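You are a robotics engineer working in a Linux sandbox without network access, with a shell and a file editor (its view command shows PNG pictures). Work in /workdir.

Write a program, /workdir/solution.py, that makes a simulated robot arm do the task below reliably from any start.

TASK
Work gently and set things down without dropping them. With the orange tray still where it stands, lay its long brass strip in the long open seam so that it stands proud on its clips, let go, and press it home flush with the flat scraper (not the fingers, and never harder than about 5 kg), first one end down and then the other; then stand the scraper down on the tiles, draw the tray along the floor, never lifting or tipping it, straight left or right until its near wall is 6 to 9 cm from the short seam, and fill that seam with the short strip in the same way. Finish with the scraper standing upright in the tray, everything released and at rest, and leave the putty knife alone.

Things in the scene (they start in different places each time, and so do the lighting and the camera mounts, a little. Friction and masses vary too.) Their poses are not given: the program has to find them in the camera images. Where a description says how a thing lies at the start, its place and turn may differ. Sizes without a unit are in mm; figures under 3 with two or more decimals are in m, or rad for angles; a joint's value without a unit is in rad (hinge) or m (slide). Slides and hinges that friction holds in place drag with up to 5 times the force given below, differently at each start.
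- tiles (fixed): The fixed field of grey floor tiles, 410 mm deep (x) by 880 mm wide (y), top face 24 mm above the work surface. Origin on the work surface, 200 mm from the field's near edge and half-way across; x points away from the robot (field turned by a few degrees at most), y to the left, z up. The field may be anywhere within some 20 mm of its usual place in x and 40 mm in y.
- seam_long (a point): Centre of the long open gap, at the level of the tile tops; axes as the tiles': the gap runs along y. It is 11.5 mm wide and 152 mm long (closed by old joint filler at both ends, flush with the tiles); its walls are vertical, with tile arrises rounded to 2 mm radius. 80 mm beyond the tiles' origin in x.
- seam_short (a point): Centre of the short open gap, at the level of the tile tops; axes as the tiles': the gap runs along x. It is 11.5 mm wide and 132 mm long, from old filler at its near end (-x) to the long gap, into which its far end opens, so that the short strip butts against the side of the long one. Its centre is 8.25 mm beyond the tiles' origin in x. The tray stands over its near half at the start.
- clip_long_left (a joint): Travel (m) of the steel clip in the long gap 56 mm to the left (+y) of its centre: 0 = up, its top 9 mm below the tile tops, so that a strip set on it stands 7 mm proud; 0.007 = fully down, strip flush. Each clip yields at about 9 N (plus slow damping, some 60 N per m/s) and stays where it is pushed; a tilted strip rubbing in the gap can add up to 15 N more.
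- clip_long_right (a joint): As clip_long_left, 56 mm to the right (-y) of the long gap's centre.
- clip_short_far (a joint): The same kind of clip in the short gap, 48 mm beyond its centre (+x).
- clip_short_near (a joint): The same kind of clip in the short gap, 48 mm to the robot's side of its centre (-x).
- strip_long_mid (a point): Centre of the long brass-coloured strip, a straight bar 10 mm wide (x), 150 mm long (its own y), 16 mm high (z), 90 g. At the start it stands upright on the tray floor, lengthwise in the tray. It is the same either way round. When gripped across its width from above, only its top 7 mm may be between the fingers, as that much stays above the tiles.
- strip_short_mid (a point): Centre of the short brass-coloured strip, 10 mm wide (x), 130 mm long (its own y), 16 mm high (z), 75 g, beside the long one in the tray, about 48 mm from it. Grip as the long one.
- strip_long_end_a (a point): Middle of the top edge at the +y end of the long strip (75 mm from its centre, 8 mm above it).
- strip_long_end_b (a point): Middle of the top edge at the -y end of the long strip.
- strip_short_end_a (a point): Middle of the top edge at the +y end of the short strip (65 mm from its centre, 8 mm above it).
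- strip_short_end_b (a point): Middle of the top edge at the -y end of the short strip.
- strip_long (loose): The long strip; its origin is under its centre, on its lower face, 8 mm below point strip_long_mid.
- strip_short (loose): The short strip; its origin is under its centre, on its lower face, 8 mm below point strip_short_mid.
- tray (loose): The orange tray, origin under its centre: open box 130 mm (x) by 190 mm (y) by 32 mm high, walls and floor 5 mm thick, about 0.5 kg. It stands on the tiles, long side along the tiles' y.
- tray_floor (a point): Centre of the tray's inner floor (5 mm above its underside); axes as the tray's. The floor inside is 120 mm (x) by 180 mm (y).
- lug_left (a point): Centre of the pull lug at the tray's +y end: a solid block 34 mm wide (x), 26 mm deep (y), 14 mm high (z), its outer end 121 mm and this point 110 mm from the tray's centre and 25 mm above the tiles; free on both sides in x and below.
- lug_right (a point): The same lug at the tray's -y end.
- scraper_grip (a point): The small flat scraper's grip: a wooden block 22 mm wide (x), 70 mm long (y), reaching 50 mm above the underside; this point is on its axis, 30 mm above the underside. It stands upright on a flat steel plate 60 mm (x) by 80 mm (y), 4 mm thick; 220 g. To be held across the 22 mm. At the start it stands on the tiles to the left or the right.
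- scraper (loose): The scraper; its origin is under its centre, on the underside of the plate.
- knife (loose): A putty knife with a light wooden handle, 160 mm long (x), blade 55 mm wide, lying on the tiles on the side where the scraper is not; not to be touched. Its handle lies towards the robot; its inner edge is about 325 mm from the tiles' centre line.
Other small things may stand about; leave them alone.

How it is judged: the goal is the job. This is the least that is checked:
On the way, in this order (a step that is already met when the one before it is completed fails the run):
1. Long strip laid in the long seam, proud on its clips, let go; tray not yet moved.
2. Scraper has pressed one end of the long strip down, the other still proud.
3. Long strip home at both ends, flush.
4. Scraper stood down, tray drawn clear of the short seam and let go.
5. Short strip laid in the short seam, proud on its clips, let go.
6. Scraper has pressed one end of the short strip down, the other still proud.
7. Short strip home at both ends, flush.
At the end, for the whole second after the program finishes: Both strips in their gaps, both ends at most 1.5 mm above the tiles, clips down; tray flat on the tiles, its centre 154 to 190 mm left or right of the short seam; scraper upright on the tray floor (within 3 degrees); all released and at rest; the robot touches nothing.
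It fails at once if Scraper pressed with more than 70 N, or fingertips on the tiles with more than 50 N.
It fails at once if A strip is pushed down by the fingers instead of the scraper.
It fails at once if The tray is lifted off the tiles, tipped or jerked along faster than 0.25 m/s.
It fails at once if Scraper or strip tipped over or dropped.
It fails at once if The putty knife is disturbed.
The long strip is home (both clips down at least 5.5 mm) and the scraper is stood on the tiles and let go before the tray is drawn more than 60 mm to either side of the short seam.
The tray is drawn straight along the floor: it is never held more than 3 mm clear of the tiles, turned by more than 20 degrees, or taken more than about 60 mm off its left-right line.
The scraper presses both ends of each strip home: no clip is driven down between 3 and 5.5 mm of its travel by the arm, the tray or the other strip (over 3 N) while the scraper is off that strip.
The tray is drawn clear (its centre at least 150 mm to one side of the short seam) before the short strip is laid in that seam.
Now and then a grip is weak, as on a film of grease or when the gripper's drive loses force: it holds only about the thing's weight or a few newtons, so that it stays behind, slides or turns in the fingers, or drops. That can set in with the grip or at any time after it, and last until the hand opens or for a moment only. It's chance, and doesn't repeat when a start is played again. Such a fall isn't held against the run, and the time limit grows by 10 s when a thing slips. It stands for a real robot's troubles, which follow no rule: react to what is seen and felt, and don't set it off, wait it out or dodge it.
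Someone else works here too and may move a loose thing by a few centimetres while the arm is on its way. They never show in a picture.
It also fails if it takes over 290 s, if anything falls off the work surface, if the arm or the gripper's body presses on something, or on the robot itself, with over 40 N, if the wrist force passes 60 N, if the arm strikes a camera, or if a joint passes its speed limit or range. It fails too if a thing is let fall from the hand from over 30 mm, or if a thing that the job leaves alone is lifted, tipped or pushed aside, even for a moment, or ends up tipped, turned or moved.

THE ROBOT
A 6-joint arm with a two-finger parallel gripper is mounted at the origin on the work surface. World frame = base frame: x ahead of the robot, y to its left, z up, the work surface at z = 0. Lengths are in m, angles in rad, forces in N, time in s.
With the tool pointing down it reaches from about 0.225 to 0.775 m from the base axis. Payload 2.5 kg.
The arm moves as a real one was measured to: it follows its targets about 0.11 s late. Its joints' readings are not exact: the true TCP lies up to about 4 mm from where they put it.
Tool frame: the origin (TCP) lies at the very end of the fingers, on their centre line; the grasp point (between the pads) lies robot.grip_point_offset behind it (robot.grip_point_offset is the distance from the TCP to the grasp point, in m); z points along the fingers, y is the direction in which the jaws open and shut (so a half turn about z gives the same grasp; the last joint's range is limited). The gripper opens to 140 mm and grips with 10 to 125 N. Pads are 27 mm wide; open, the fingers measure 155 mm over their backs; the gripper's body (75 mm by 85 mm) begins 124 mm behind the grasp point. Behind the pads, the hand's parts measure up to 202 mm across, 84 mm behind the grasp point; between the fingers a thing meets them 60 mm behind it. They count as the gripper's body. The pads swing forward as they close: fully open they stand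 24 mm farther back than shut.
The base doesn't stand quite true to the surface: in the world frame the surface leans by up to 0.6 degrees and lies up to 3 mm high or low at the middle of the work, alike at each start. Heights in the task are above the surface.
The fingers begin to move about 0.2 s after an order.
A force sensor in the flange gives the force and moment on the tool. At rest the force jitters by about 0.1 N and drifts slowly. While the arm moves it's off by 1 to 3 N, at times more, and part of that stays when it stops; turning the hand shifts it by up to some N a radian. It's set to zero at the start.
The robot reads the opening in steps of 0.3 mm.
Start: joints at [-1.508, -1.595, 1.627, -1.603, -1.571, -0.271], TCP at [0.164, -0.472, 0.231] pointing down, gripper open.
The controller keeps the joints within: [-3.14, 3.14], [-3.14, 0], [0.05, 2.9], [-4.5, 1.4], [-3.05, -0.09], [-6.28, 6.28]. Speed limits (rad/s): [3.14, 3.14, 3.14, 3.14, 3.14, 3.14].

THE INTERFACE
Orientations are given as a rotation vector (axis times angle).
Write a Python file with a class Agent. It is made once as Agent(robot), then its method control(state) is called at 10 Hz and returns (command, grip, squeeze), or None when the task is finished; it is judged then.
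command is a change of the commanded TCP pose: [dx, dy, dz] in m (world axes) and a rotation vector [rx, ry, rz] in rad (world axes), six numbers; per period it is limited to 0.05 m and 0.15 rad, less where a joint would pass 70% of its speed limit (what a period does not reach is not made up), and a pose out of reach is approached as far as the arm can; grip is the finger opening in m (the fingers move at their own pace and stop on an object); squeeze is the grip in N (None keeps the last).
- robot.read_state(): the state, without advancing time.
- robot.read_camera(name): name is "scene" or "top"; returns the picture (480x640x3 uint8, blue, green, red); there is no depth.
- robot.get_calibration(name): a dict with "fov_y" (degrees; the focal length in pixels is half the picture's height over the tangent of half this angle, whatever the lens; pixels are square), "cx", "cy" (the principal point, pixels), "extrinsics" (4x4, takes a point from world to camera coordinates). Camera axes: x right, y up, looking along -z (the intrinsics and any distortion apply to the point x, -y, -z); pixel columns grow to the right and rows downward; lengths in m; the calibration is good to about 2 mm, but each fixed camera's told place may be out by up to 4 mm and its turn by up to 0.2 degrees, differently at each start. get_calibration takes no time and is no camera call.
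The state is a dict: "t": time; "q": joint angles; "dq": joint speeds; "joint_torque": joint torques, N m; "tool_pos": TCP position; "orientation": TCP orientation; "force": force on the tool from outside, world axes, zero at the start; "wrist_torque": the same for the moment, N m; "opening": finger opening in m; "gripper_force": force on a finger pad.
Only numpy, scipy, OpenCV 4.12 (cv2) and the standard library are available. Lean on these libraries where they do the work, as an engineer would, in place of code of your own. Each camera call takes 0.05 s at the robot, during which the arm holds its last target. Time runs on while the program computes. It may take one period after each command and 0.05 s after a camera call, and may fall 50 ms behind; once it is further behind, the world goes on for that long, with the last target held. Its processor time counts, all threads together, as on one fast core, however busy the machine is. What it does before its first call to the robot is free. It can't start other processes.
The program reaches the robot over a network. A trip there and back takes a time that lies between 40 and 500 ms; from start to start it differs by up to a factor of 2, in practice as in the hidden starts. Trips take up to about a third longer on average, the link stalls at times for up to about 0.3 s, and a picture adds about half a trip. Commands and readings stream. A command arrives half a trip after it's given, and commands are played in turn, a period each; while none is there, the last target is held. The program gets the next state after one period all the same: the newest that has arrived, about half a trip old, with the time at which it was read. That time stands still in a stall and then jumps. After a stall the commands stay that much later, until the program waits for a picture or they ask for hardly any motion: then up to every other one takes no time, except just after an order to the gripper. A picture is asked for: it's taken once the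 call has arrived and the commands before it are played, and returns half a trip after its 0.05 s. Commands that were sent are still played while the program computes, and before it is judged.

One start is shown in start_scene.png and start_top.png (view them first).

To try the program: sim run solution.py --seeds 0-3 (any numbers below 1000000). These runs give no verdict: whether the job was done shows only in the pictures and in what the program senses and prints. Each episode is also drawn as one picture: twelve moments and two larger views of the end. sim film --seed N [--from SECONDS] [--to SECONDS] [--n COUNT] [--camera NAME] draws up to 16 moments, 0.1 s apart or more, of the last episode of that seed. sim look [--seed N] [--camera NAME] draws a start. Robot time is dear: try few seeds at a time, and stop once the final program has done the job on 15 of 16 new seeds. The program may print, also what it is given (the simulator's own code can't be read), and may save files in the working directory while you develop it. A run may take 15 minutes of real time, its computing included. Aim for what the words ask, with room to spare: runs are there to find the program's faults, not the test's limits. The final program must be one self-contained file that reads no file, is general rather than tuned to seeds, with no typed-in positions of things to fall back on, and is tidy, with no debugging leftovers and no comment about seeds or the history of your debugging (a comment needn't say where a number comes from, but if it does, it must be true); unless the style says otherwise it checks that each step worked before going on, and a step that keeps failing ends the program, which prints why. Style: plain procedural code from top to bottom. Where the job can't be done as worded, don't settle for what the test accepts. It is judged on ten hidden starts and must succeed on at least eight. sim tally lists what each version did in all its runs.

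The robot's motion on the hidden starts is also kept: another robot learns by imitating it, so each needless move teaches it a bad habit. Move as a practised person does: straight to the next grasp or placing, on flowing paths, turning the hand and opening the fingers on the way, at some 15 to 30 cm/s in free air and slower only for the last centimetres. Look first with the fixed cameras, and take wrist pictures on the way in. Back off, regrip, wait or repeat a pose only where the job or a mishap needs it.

View /workdir/start_scene.png

View /workdir/start_top.png

```bash
cd /workdir; ls -la; sim --help; sim run --help; sim look --help; sim film --help; python3 -c "import matplotlib; print(matplotlib.__version__)"; nproc
```

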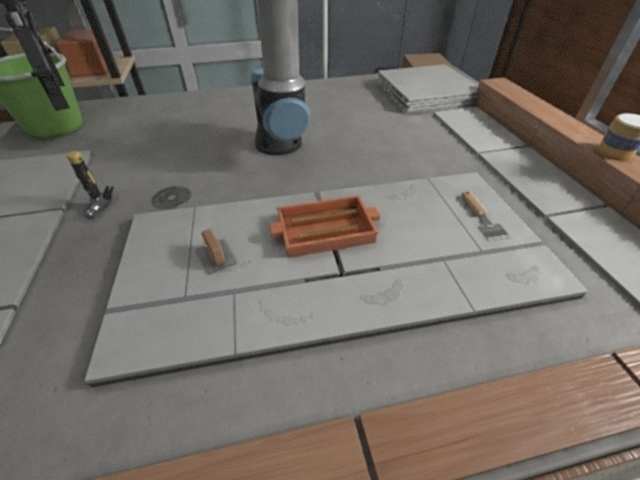

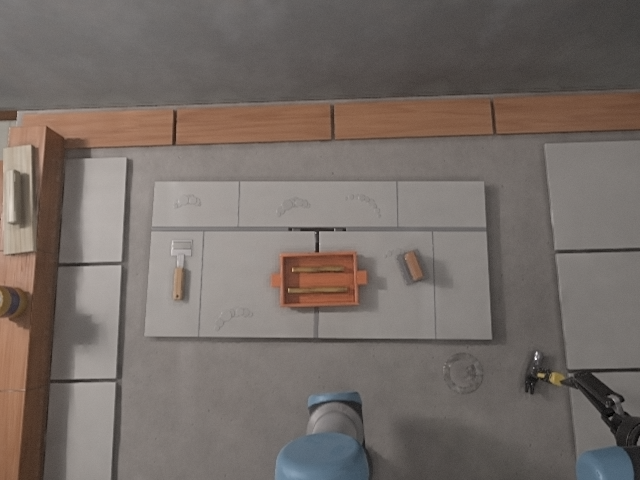

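```text
total 748
drwxr-xr-x  3 agent agent   4096 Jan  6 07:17 .
drwxr-xr-x 23 root  root    4096 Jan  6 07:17 ..
drwxr-xr-x  2 agent agent   4096 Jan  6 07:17 pics
-rw-r--r--  1 agent agent 401293 Jan  1  1970 start_scene.png
-rw-r--r--  1 agent agent 349199 Jan  1  1970 start_top.png
usage: sim [-h] {run,look,film,tally} ...

positional arguments:
  {run,look,film,tally}

options:
  -h, --help            show this help message and exit
usage: sim run [-h] [--seeds SEEDS] [--film] program

positional arguments:
  program

options:
  -h, --help     show this help message and exit
  --seeds SEEDS
  --film
usage: sim look [-h] [--seed SEED] [--camera CAMERA]

options:
  -h, --help       show this help message and exit
  --seed SEED
  --camera CAMERA
usage: sim film [-h] [--seed SEED] [--from START] [--to STOP] [--n N]
                [--camera CAMERA]

options:
  -h, --help       show this help message and exit
  --seed SEED
  --from START
  --to STOP
  --n N
  --camera CAMERA
4
Traceback (most recent call last):
  File "<string>", line 1, in <module>
    import matplotlib; print(matplotlib.__version__)
    ^^^^^^^^^^^^^^^^^
ModuleNotFoundError: No module named 'matplotlib'
```

```bash
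cd /workdir; mkdir -p data; cat > probe.py <<'E'
import numpy as np, cv2, pickle, os, time
class Agent:
    def __init__(s, robot):
        s.r=robot; s.n=0
        print([a for a in dir(robot) if not a.startswith('_')], robot.grip_point_offset)
        st=robot.read_state(); print(st)
        d={}
        for c in ('top','scene'):
            d[c+'_cal']=robot.get_calibration(c); print(d[c+'_cal'])
            d[c]=[]
            for i in range(3):
                d[c].append(robot.read_camera(c)); print(robot.read_state()['t'])
        k=len(os.listdir('/workdir/data'))
        pickle.dump(d,open('/workdir/data/s%02d.pkl'%k,'wb'))
        print('saved',k)
    def control(s,state):
        print(state['t'])
        s.n+=1
        if s.n>2: return None
        return np.zeros(6),0.14,None
E
sim run probe.py --seeds 0; sim look --seed 1; ls pics data; sim tally
```

```text
seed 0: ran (3.38 s)
  peaks (forces smoothed over 0.04 s; joint_speed as a share of its limit): {'wrist_N': 0.04, 'joint_speed': 0.0}
  printed:
    ['IKError', 'get_calibration', 'grip_point_offset', 'read_camera', 'read_state'] 0.0188
    {'t': 0.0, 'q': array([-1.508304, -1.5945  ,  1.6272  , -1.6035  , -1.5708  , -0.271308]), 'dq': array([-6.37250943e-04, -7.15628282e-05, -1.02252133e-03, -2.57394316e-04,
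           -7.30588180e-04,  3.35615876e-05]), 'joint_torque': array([-2.11587911e-01, -2.20973879e+01, -2.37395044e+01, -2.66891855e+00,
           -1.24005102e-02,  2.57189934e-03]), 'tool_pos': array([ 0.1638213 , -0.47240982,  0.23119886]), 'orientation': array([ 2.55960920e+00, -1.82153031e+00, -8.50399721e-07]), 'force': array([0., 0., 0.]), 'wrist_torque': array([-4.73592192e-05, -6.66359344e-04,  4.03087697e-04]), 'gripper_force': 0.0, 'opening': 0.140007}
    {'fov_y': 54.96151784847237, 'cx': 323.7386509674312, 'cy': 242.99222329741582, 'extrinsics': array([[-0.00587086, -0.99997409, -0.00416463,  0.00467781],
           [ 0.98270096, -0.00654027,  0.1850839 , -0.55617949],
           [-0.18510634, -0.00300599,  0.9827139 , -1.10125733],
           [ 0.        ,  0.        ,  0.        ,  1.        ]])}
    0.2167
    0.5333
    0.8333
    {'fov_y': 69.45978664179731, 'cx': 319.688676032227, 'cy': 240.96209142694246, 'extrinsics': array([[ 0.20896238,  0.97786178,  0.01100283, -0.12922306],
           [-0.7253092 ,  0.14742724,  0.67245206,  0.35445896],
           [ 0.65594305, -0.14849764,  0.74005889, -1.09882117],
           [ 0.        ,  0.        ,  0.        ,  1.        ]])}
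    1.125
    1.4083
    1.7167
    saved 0
    1.7167
    1.8167
    1.9167
seed 0 drawn, picture: /workdir/pics/film_1_0.png
1 run
picture: /workdir/pics/look_1.png
data:
s00.pkl

pics:
film_1_0.png
look_1.png
version 1, probe.py: 1 runs, on seeds 0; peak wrist force 0 N, highest fall 0 mm, largest shift of a thing to be left alone 0 mm
The program as it stands hasn't run.
```

```bash
cd /workdir; sed -i 's/range(3)/range(4)/; s/print(st)/pass/; s/; print(d\[c+._cal.\])//; s/; print(robot.read_state()\[.t.\])//' probe.py; sim run probe.py --seeds 1-11 | grep -v drawn | grep -v peaks | tr '\n' ' '; python3 - <<'E'
import pickle,cv2,numpy as np
T=[];S=[]
for k in range(12):
    d=pickle.load(open('data/s%02d.pkl'%k,'rb'))
    T.append(d['top'][0]);S.append(d['scene'][0])
    for c in('top','scene'):
        E=d[c+'_cal']['extrinsics'];print(c,d[c+'_cal']['fov_y'],d[c+'_cal']['cx'],d[c+'_cal']['cy'],np.round(np.linalg.inv(E)[:3,3],3),end=' ')
    print()
g=lambda L:np.vstack([np.hstack(L[i:i+3]) for i in range(0,12,3)])
cv2.imwrite('pics/T.png',g(T));cv2.imwrite('pics/S.png',g(S))
E
```

View /workdir/pics/T.png

View /workdir/pics/S.png

```text
seed 1: ran (3.6 s)   printed:     ['IKError', 'get_calibration', 'grip_point_offset', 'read_camera', 'read_state'] 0.0188     saved 1     1.9583     2.05     2.1583 seed 2: ran (3.23 s)   printed:     ['IKError', 'get_calibration', 'grip_point_offset', 'read_camera', 'read_state'] 0.0188     saved 3     1.6167     1.7167     1.8167 seed 3: ran (3.53 s)   printed:     ['IKError', 'get_calibration', 'grip_point_offset', 'read_camera', 'read_state'] 0.0188     saved 4     1.9     2.0     2.1083 seed 4: ran (3.11 s)   printed:     ['IKError', 'get_calibration', 'grip_point_offset', 'read_camera', 'read_state'] 0.0188     saved 2     1.5083     1.6083     1.7167 seed 5: ran (3.95 s)   printed:     ['IKError', 'get_calibration', 'grip_point_offset', 'read_camera', 'read_state'] 0.0188     saved 7     2.275     2.375     2.4667 seed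 6: ran (3.55 s)   printed:     ['IKError', 'get_calibration', 'grip_point_offset', 'read_camera', 'read_state'] 0.0188     saved 6     1.925     2.025     2.125 seed 7: ran (3.01 s)   printed:     ['IKError', 'get_calibration', 'grip_point_offset', 'read_camera', 'read_state'] 0.0188     saved 5     1.4167     1.5167     1.6083 seed 8: ran (3.35 s)   printed:     ['IKError', 'get_calibration', 'grip_point_offset', 'read_camera', 'read_state'] 0.0188     saved 8     1.725     1.8333     1.9417 seed 9: ran (3.72 s)   printed:     ['IKError', 'get_calibration', 'grip_point_offset', 'read_camera', 'read_state'] 0.0188     saved 10     2.0667     2.1583     2.2667 seed 10: ran (3.4 s)   printed:     ['IKError', 'get_calibration', 'grip_point_offset', 'read_camera', 'read_state'] 0.0188     saved 9     1.7833     1.8833     1.9833 seed 11: ran (3.08 s)   printed:     ['IKError', 'get_calibration', 'grip_point_offset', 'read_camera', 'read_state'] 0.0188     saved 11     1.4833     1.5833     1.6917 11 run top 54.96151784847237 323.7386509674312 242.99222329741582 [ 0.343 -0.002  1.185] scene 69.45978664179731 319.688676032227 240.96209142694246 [ 1.005 -0.089  0.576] 
top 54.96151784847237 323.7386509674312 242.99222329741582 [0.328 0.007 1.208] scene 69.45978664179731 319.688676032227 240.96209142694246 [ 1.007 -0.111  0.54 ] 
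top 54.96151784847237 323.7386509674312 242.99222329741582 [ 0.328 -0.005  1.212] scene 69.45978664179731 319.688676032227 240.96209142694246 [ 1.021 -0.075  0.563] 
top 54.96151784847237 323.7386509674312 242.99222329741582 [0.337 0.025 1.211] scene 69.45978664179731 319.688676032227 240.96209142694246 [ 1.025 -0.084  0.564] 
top 54.96151784847237 323.7386509674312 242.99222329741582 [0.351 0.008 1.212] scene 69.45978664179731 319.688676032227 240.96209142694246 [ 1.023 -0.1    0.565] 
top 54.96151784847237 323.7386509674312 242.99222329741582 [ 3.250e-01 -1.000e-03  1.191e+00] scene 69.45978664179731 319.688676032227 240.96209142694246 [ 1.    -0.108  0.538] 
top 54.96151784847237 323.7386509674312 242.99222329741582 [ 0.365 -0.007  1.2  ] scene 69.45978664179731 319.688676032227 240.96209142694246 [ 1.006 -0.097  0.569] 
top 54.96151784847237 323.7386509674312 242.99222329741582 [0.337 0.02  1.199] scene 69.45978664179731 319.688676032227 240.96209142694246 [ 1.01  -0.102  0.563] 
top 54.96151784847237 323.7386509674312 242.99222329741582 [0.359 0.018 1.202] scene 69.45978664179731 319.688676032227 240.96209142694246 [ 1.037 -0.091  0.538] 
top 54.96151784847237 323.7386509674312 242.99222329741582 [ 3.630e-01 -1.000e-03  1.218e+00] scene 69.45978664179731 319.688676032227 240.96209142694246 [ 1.008 -0.086  0.561] 
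top 54.96151784847237 323.7386509674312 242.99222329741582 [0.336 0.006 1.212] scene 69.45978664179731 319.688676032227 240.96209142694246 [ 1.014 -0.083  0.55 ] 
top 54.96151784847237 323.7386509674312 242.99222329741582 [ 0.335 -0.     1.218] scene 69.45978664179731 319.688676032227 240.96209142694246 [ 1.    -0.073  0.563]
```

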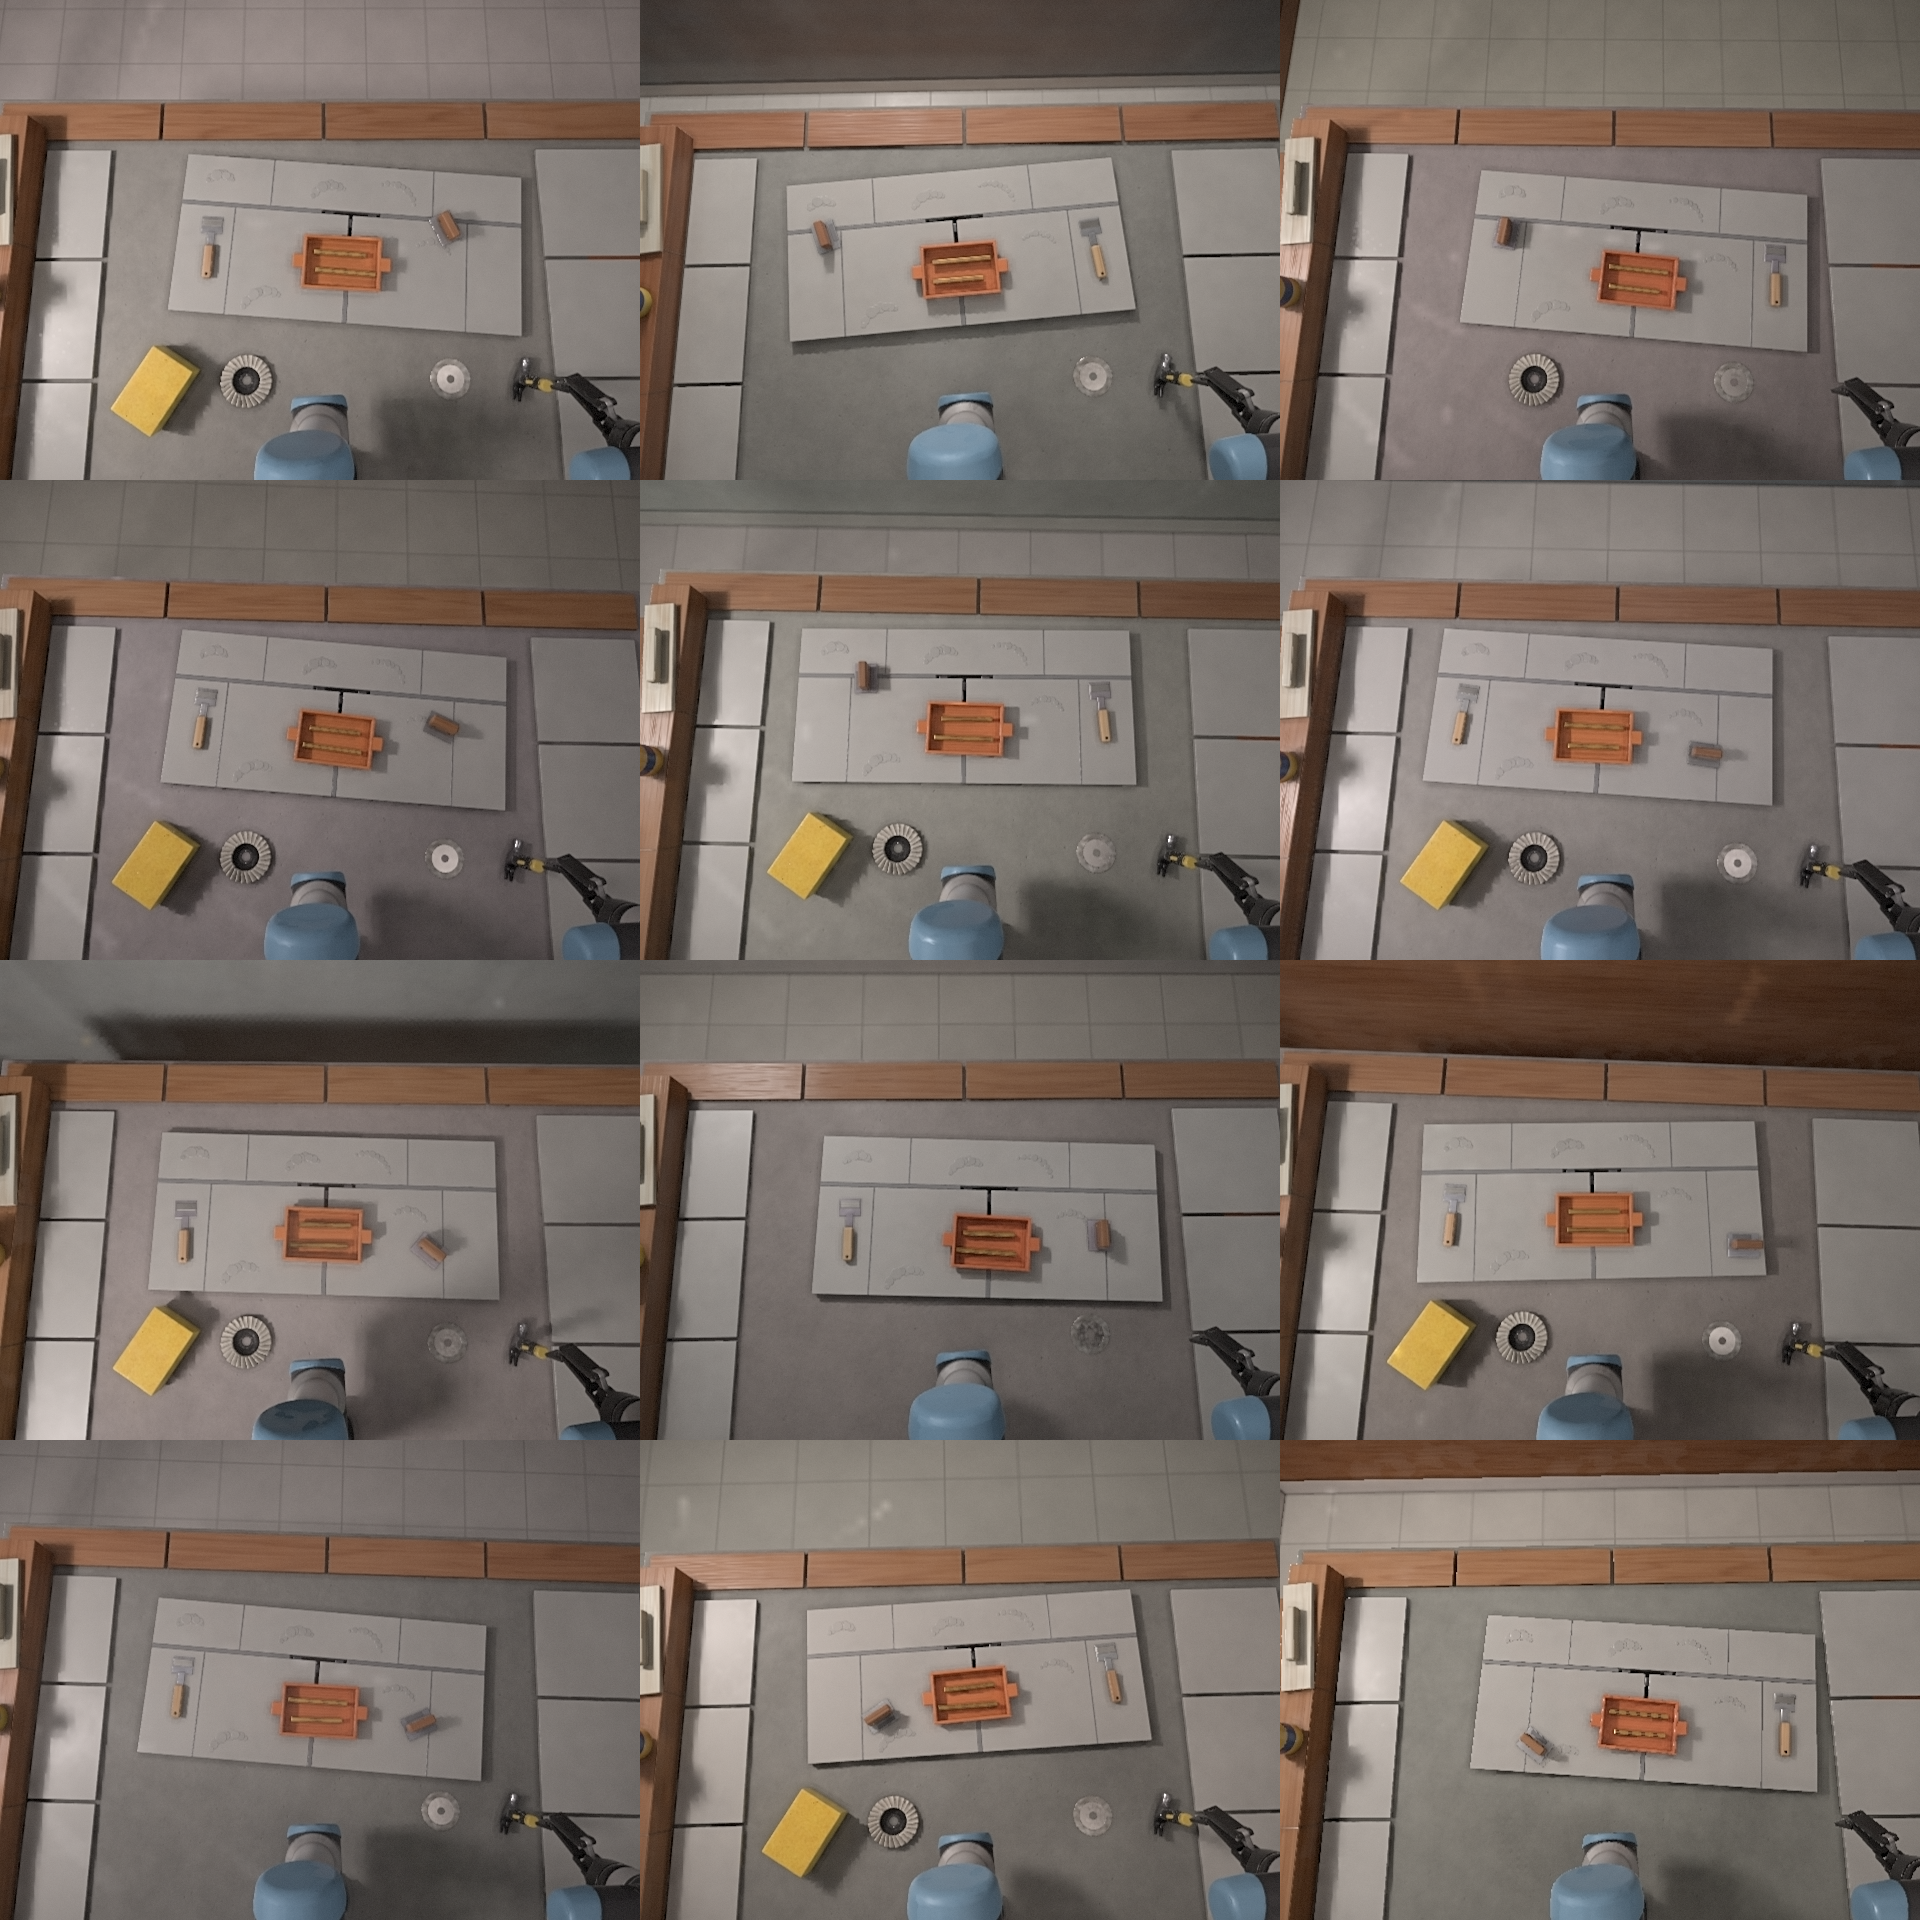

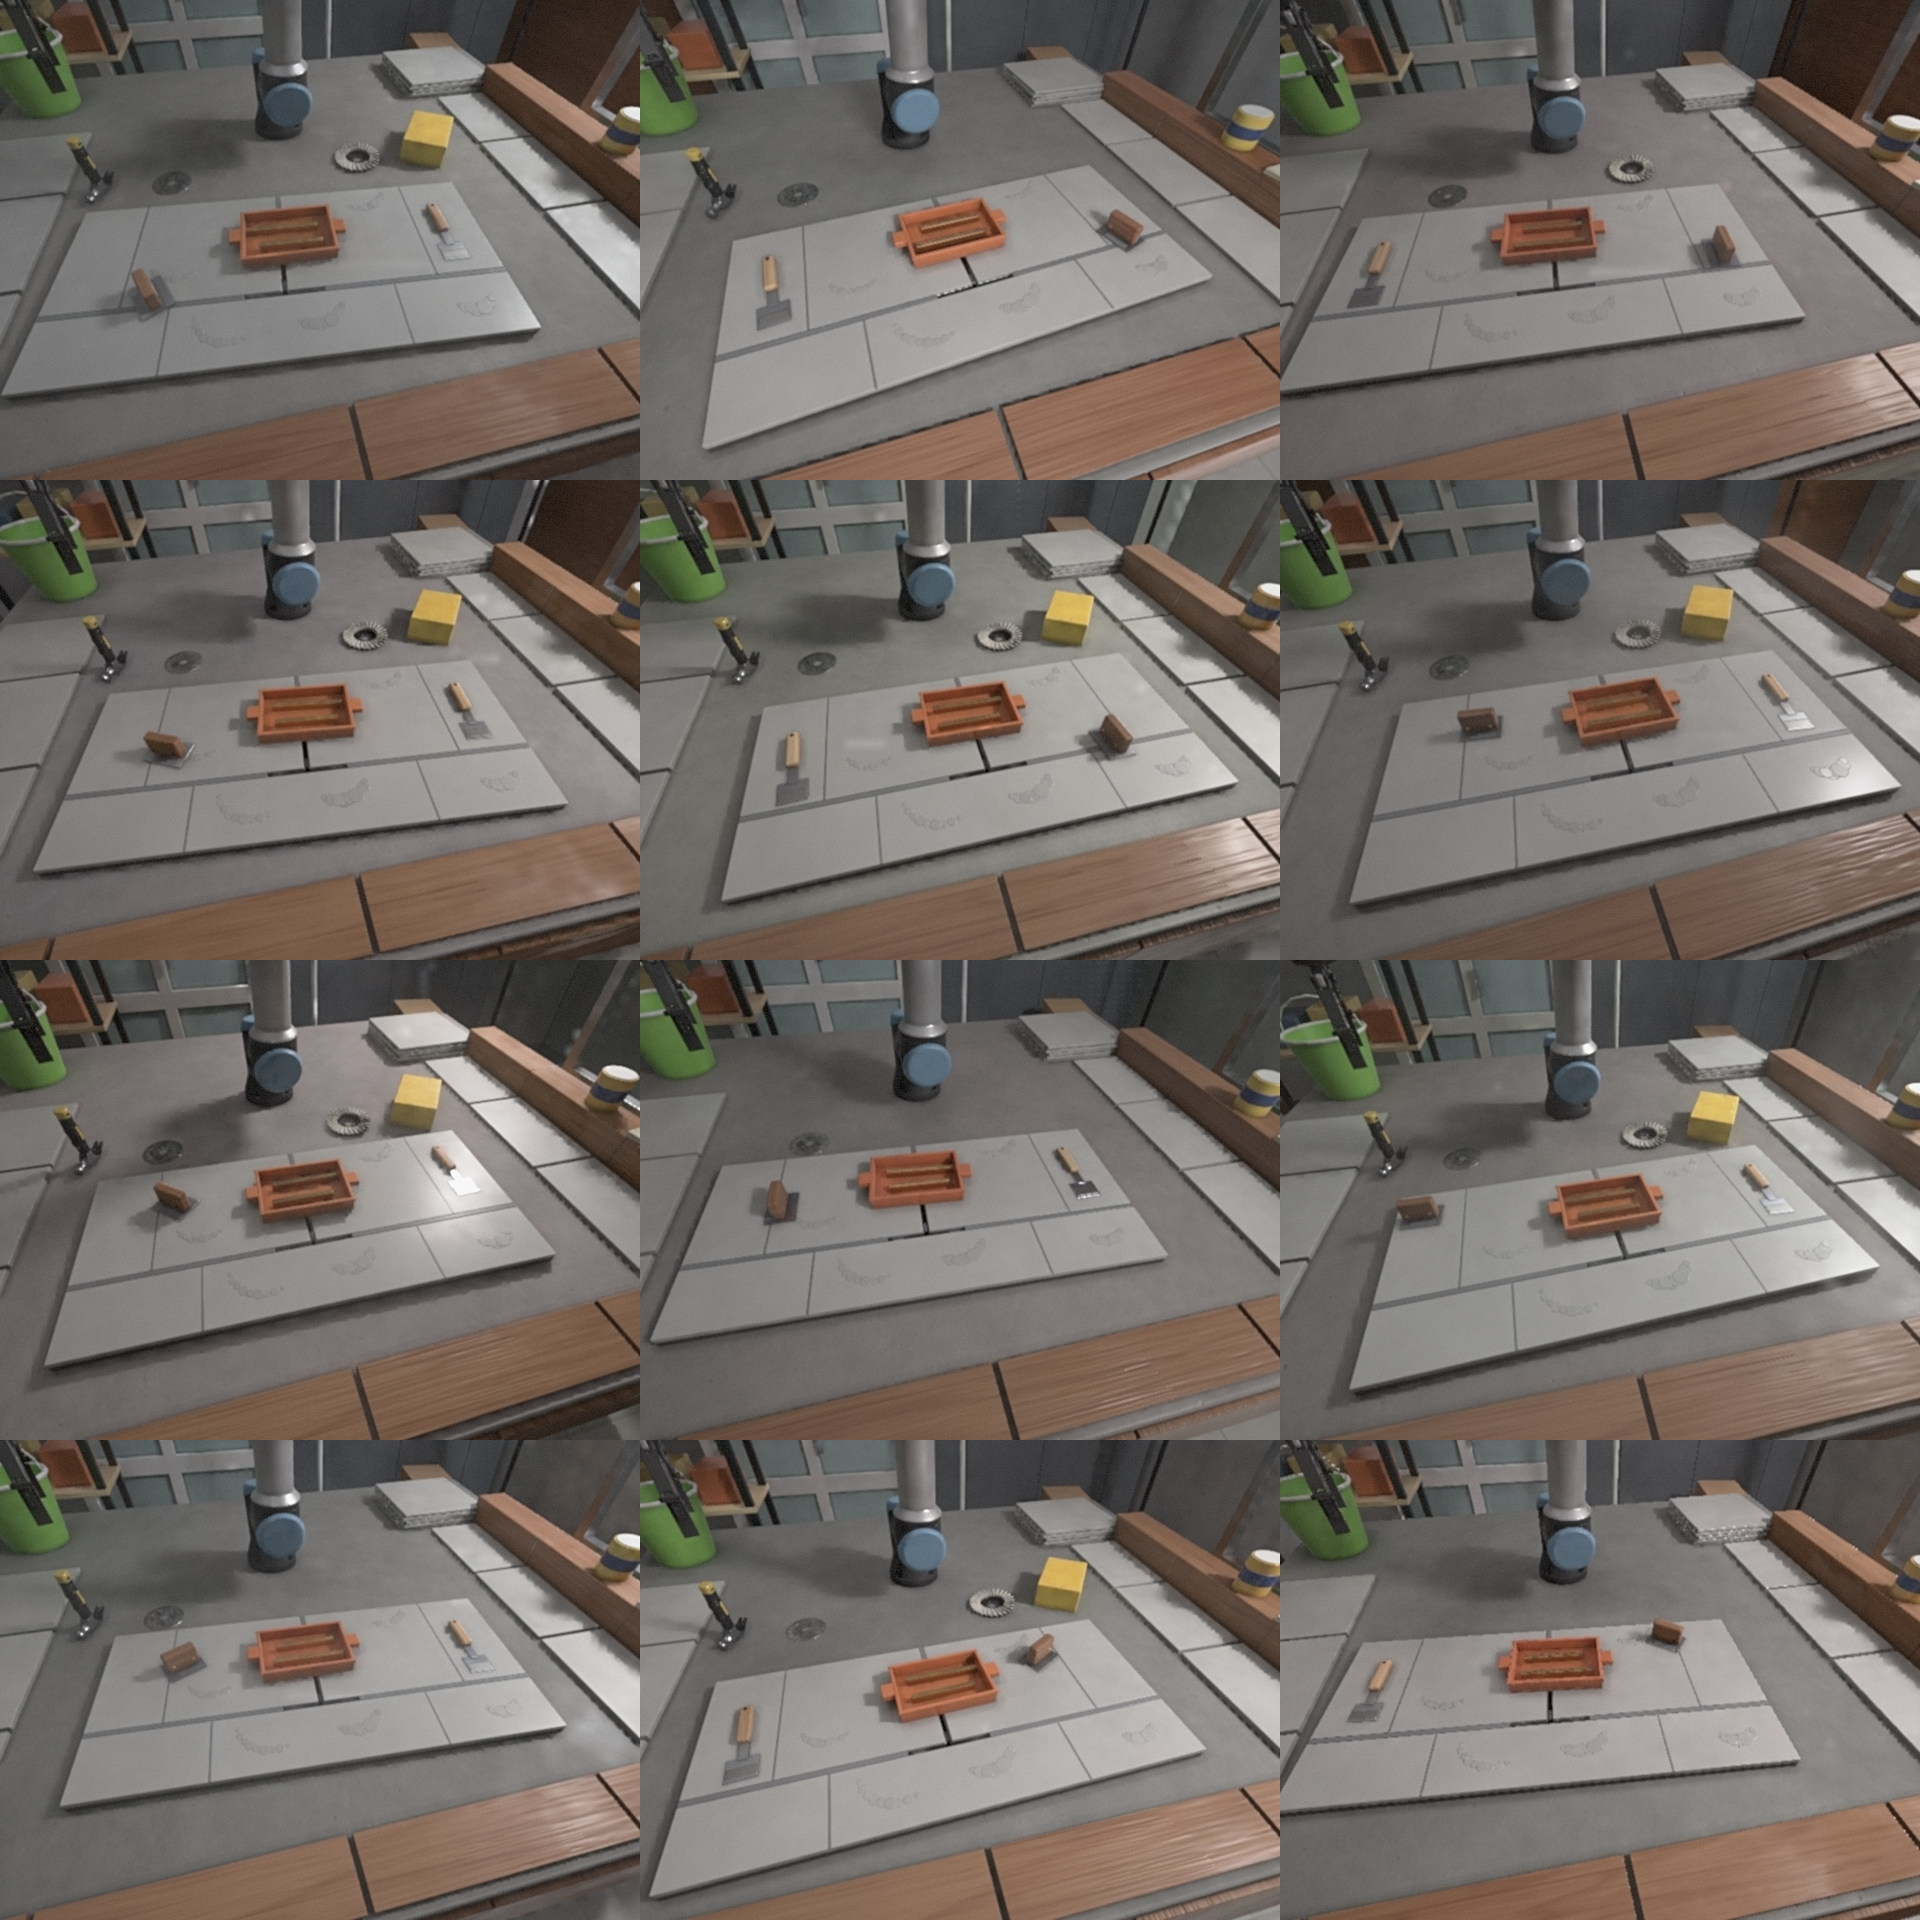

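```bash
cd /workdir; cat > vt.py <<'E'
import pickle,cv2,numpy as np
def load(k): return pickle.load(open('data/s%02d.pkl'%k,'rb'))
def proj(cal,P):
    E=cal['extrinsics'];f=240/np.tan(np.radians(cal['fov_y'])/2)
    C=P@E[:3,:3].T+E[:3,3]
    return np.stack([cal['cx']+f*C[...,0]/-C[...,2],cal['cy']+f*C[...,1]/C[...,2]],-1)
def rect(img,cal,x0,x1,y0,y1,z,s):
    X,Y=np.meshgrid(np.arange(x1,x0,-s),np.arange(y1,y0,-s),indexing='ij')
    uv=proj(cal,np.stack([X,Y,0*X+z],-1)).astype(np.float32)
    return cv2.remap(img,uv[...,0],uv[...,1],cv2.INTER_CUBIC)
E
python3 - <<'E'
from vt import *
d=load(1)
cv2.imwrite('pics/a.png',np.vstack([rect(np.mean(d[c],0).astype(np.uint8),d[c+'_cal'],.26,.78,-.52,.52,.024,.0007) for c in('top','scene')]))
L=[]
for k in (0,4,7,11):
    d=load(k)
    L.append(np.hstack([rect(d[c][0],d[c+'_cal'],.36,.63,-.18,.18,.024,.0005) for c in('top','scene')]))
cv2.imwrite('pics/b.png',np.vstack(L))
print(np.std(np.array(d['top'],float),0).mean(),np.std(np.array(d['scene'],float),0).mean())
E
```

View /workdir/pics/a.png

View /workdir/pics/b.png

```text
1.1711887594480277 1.6786216830362244
```

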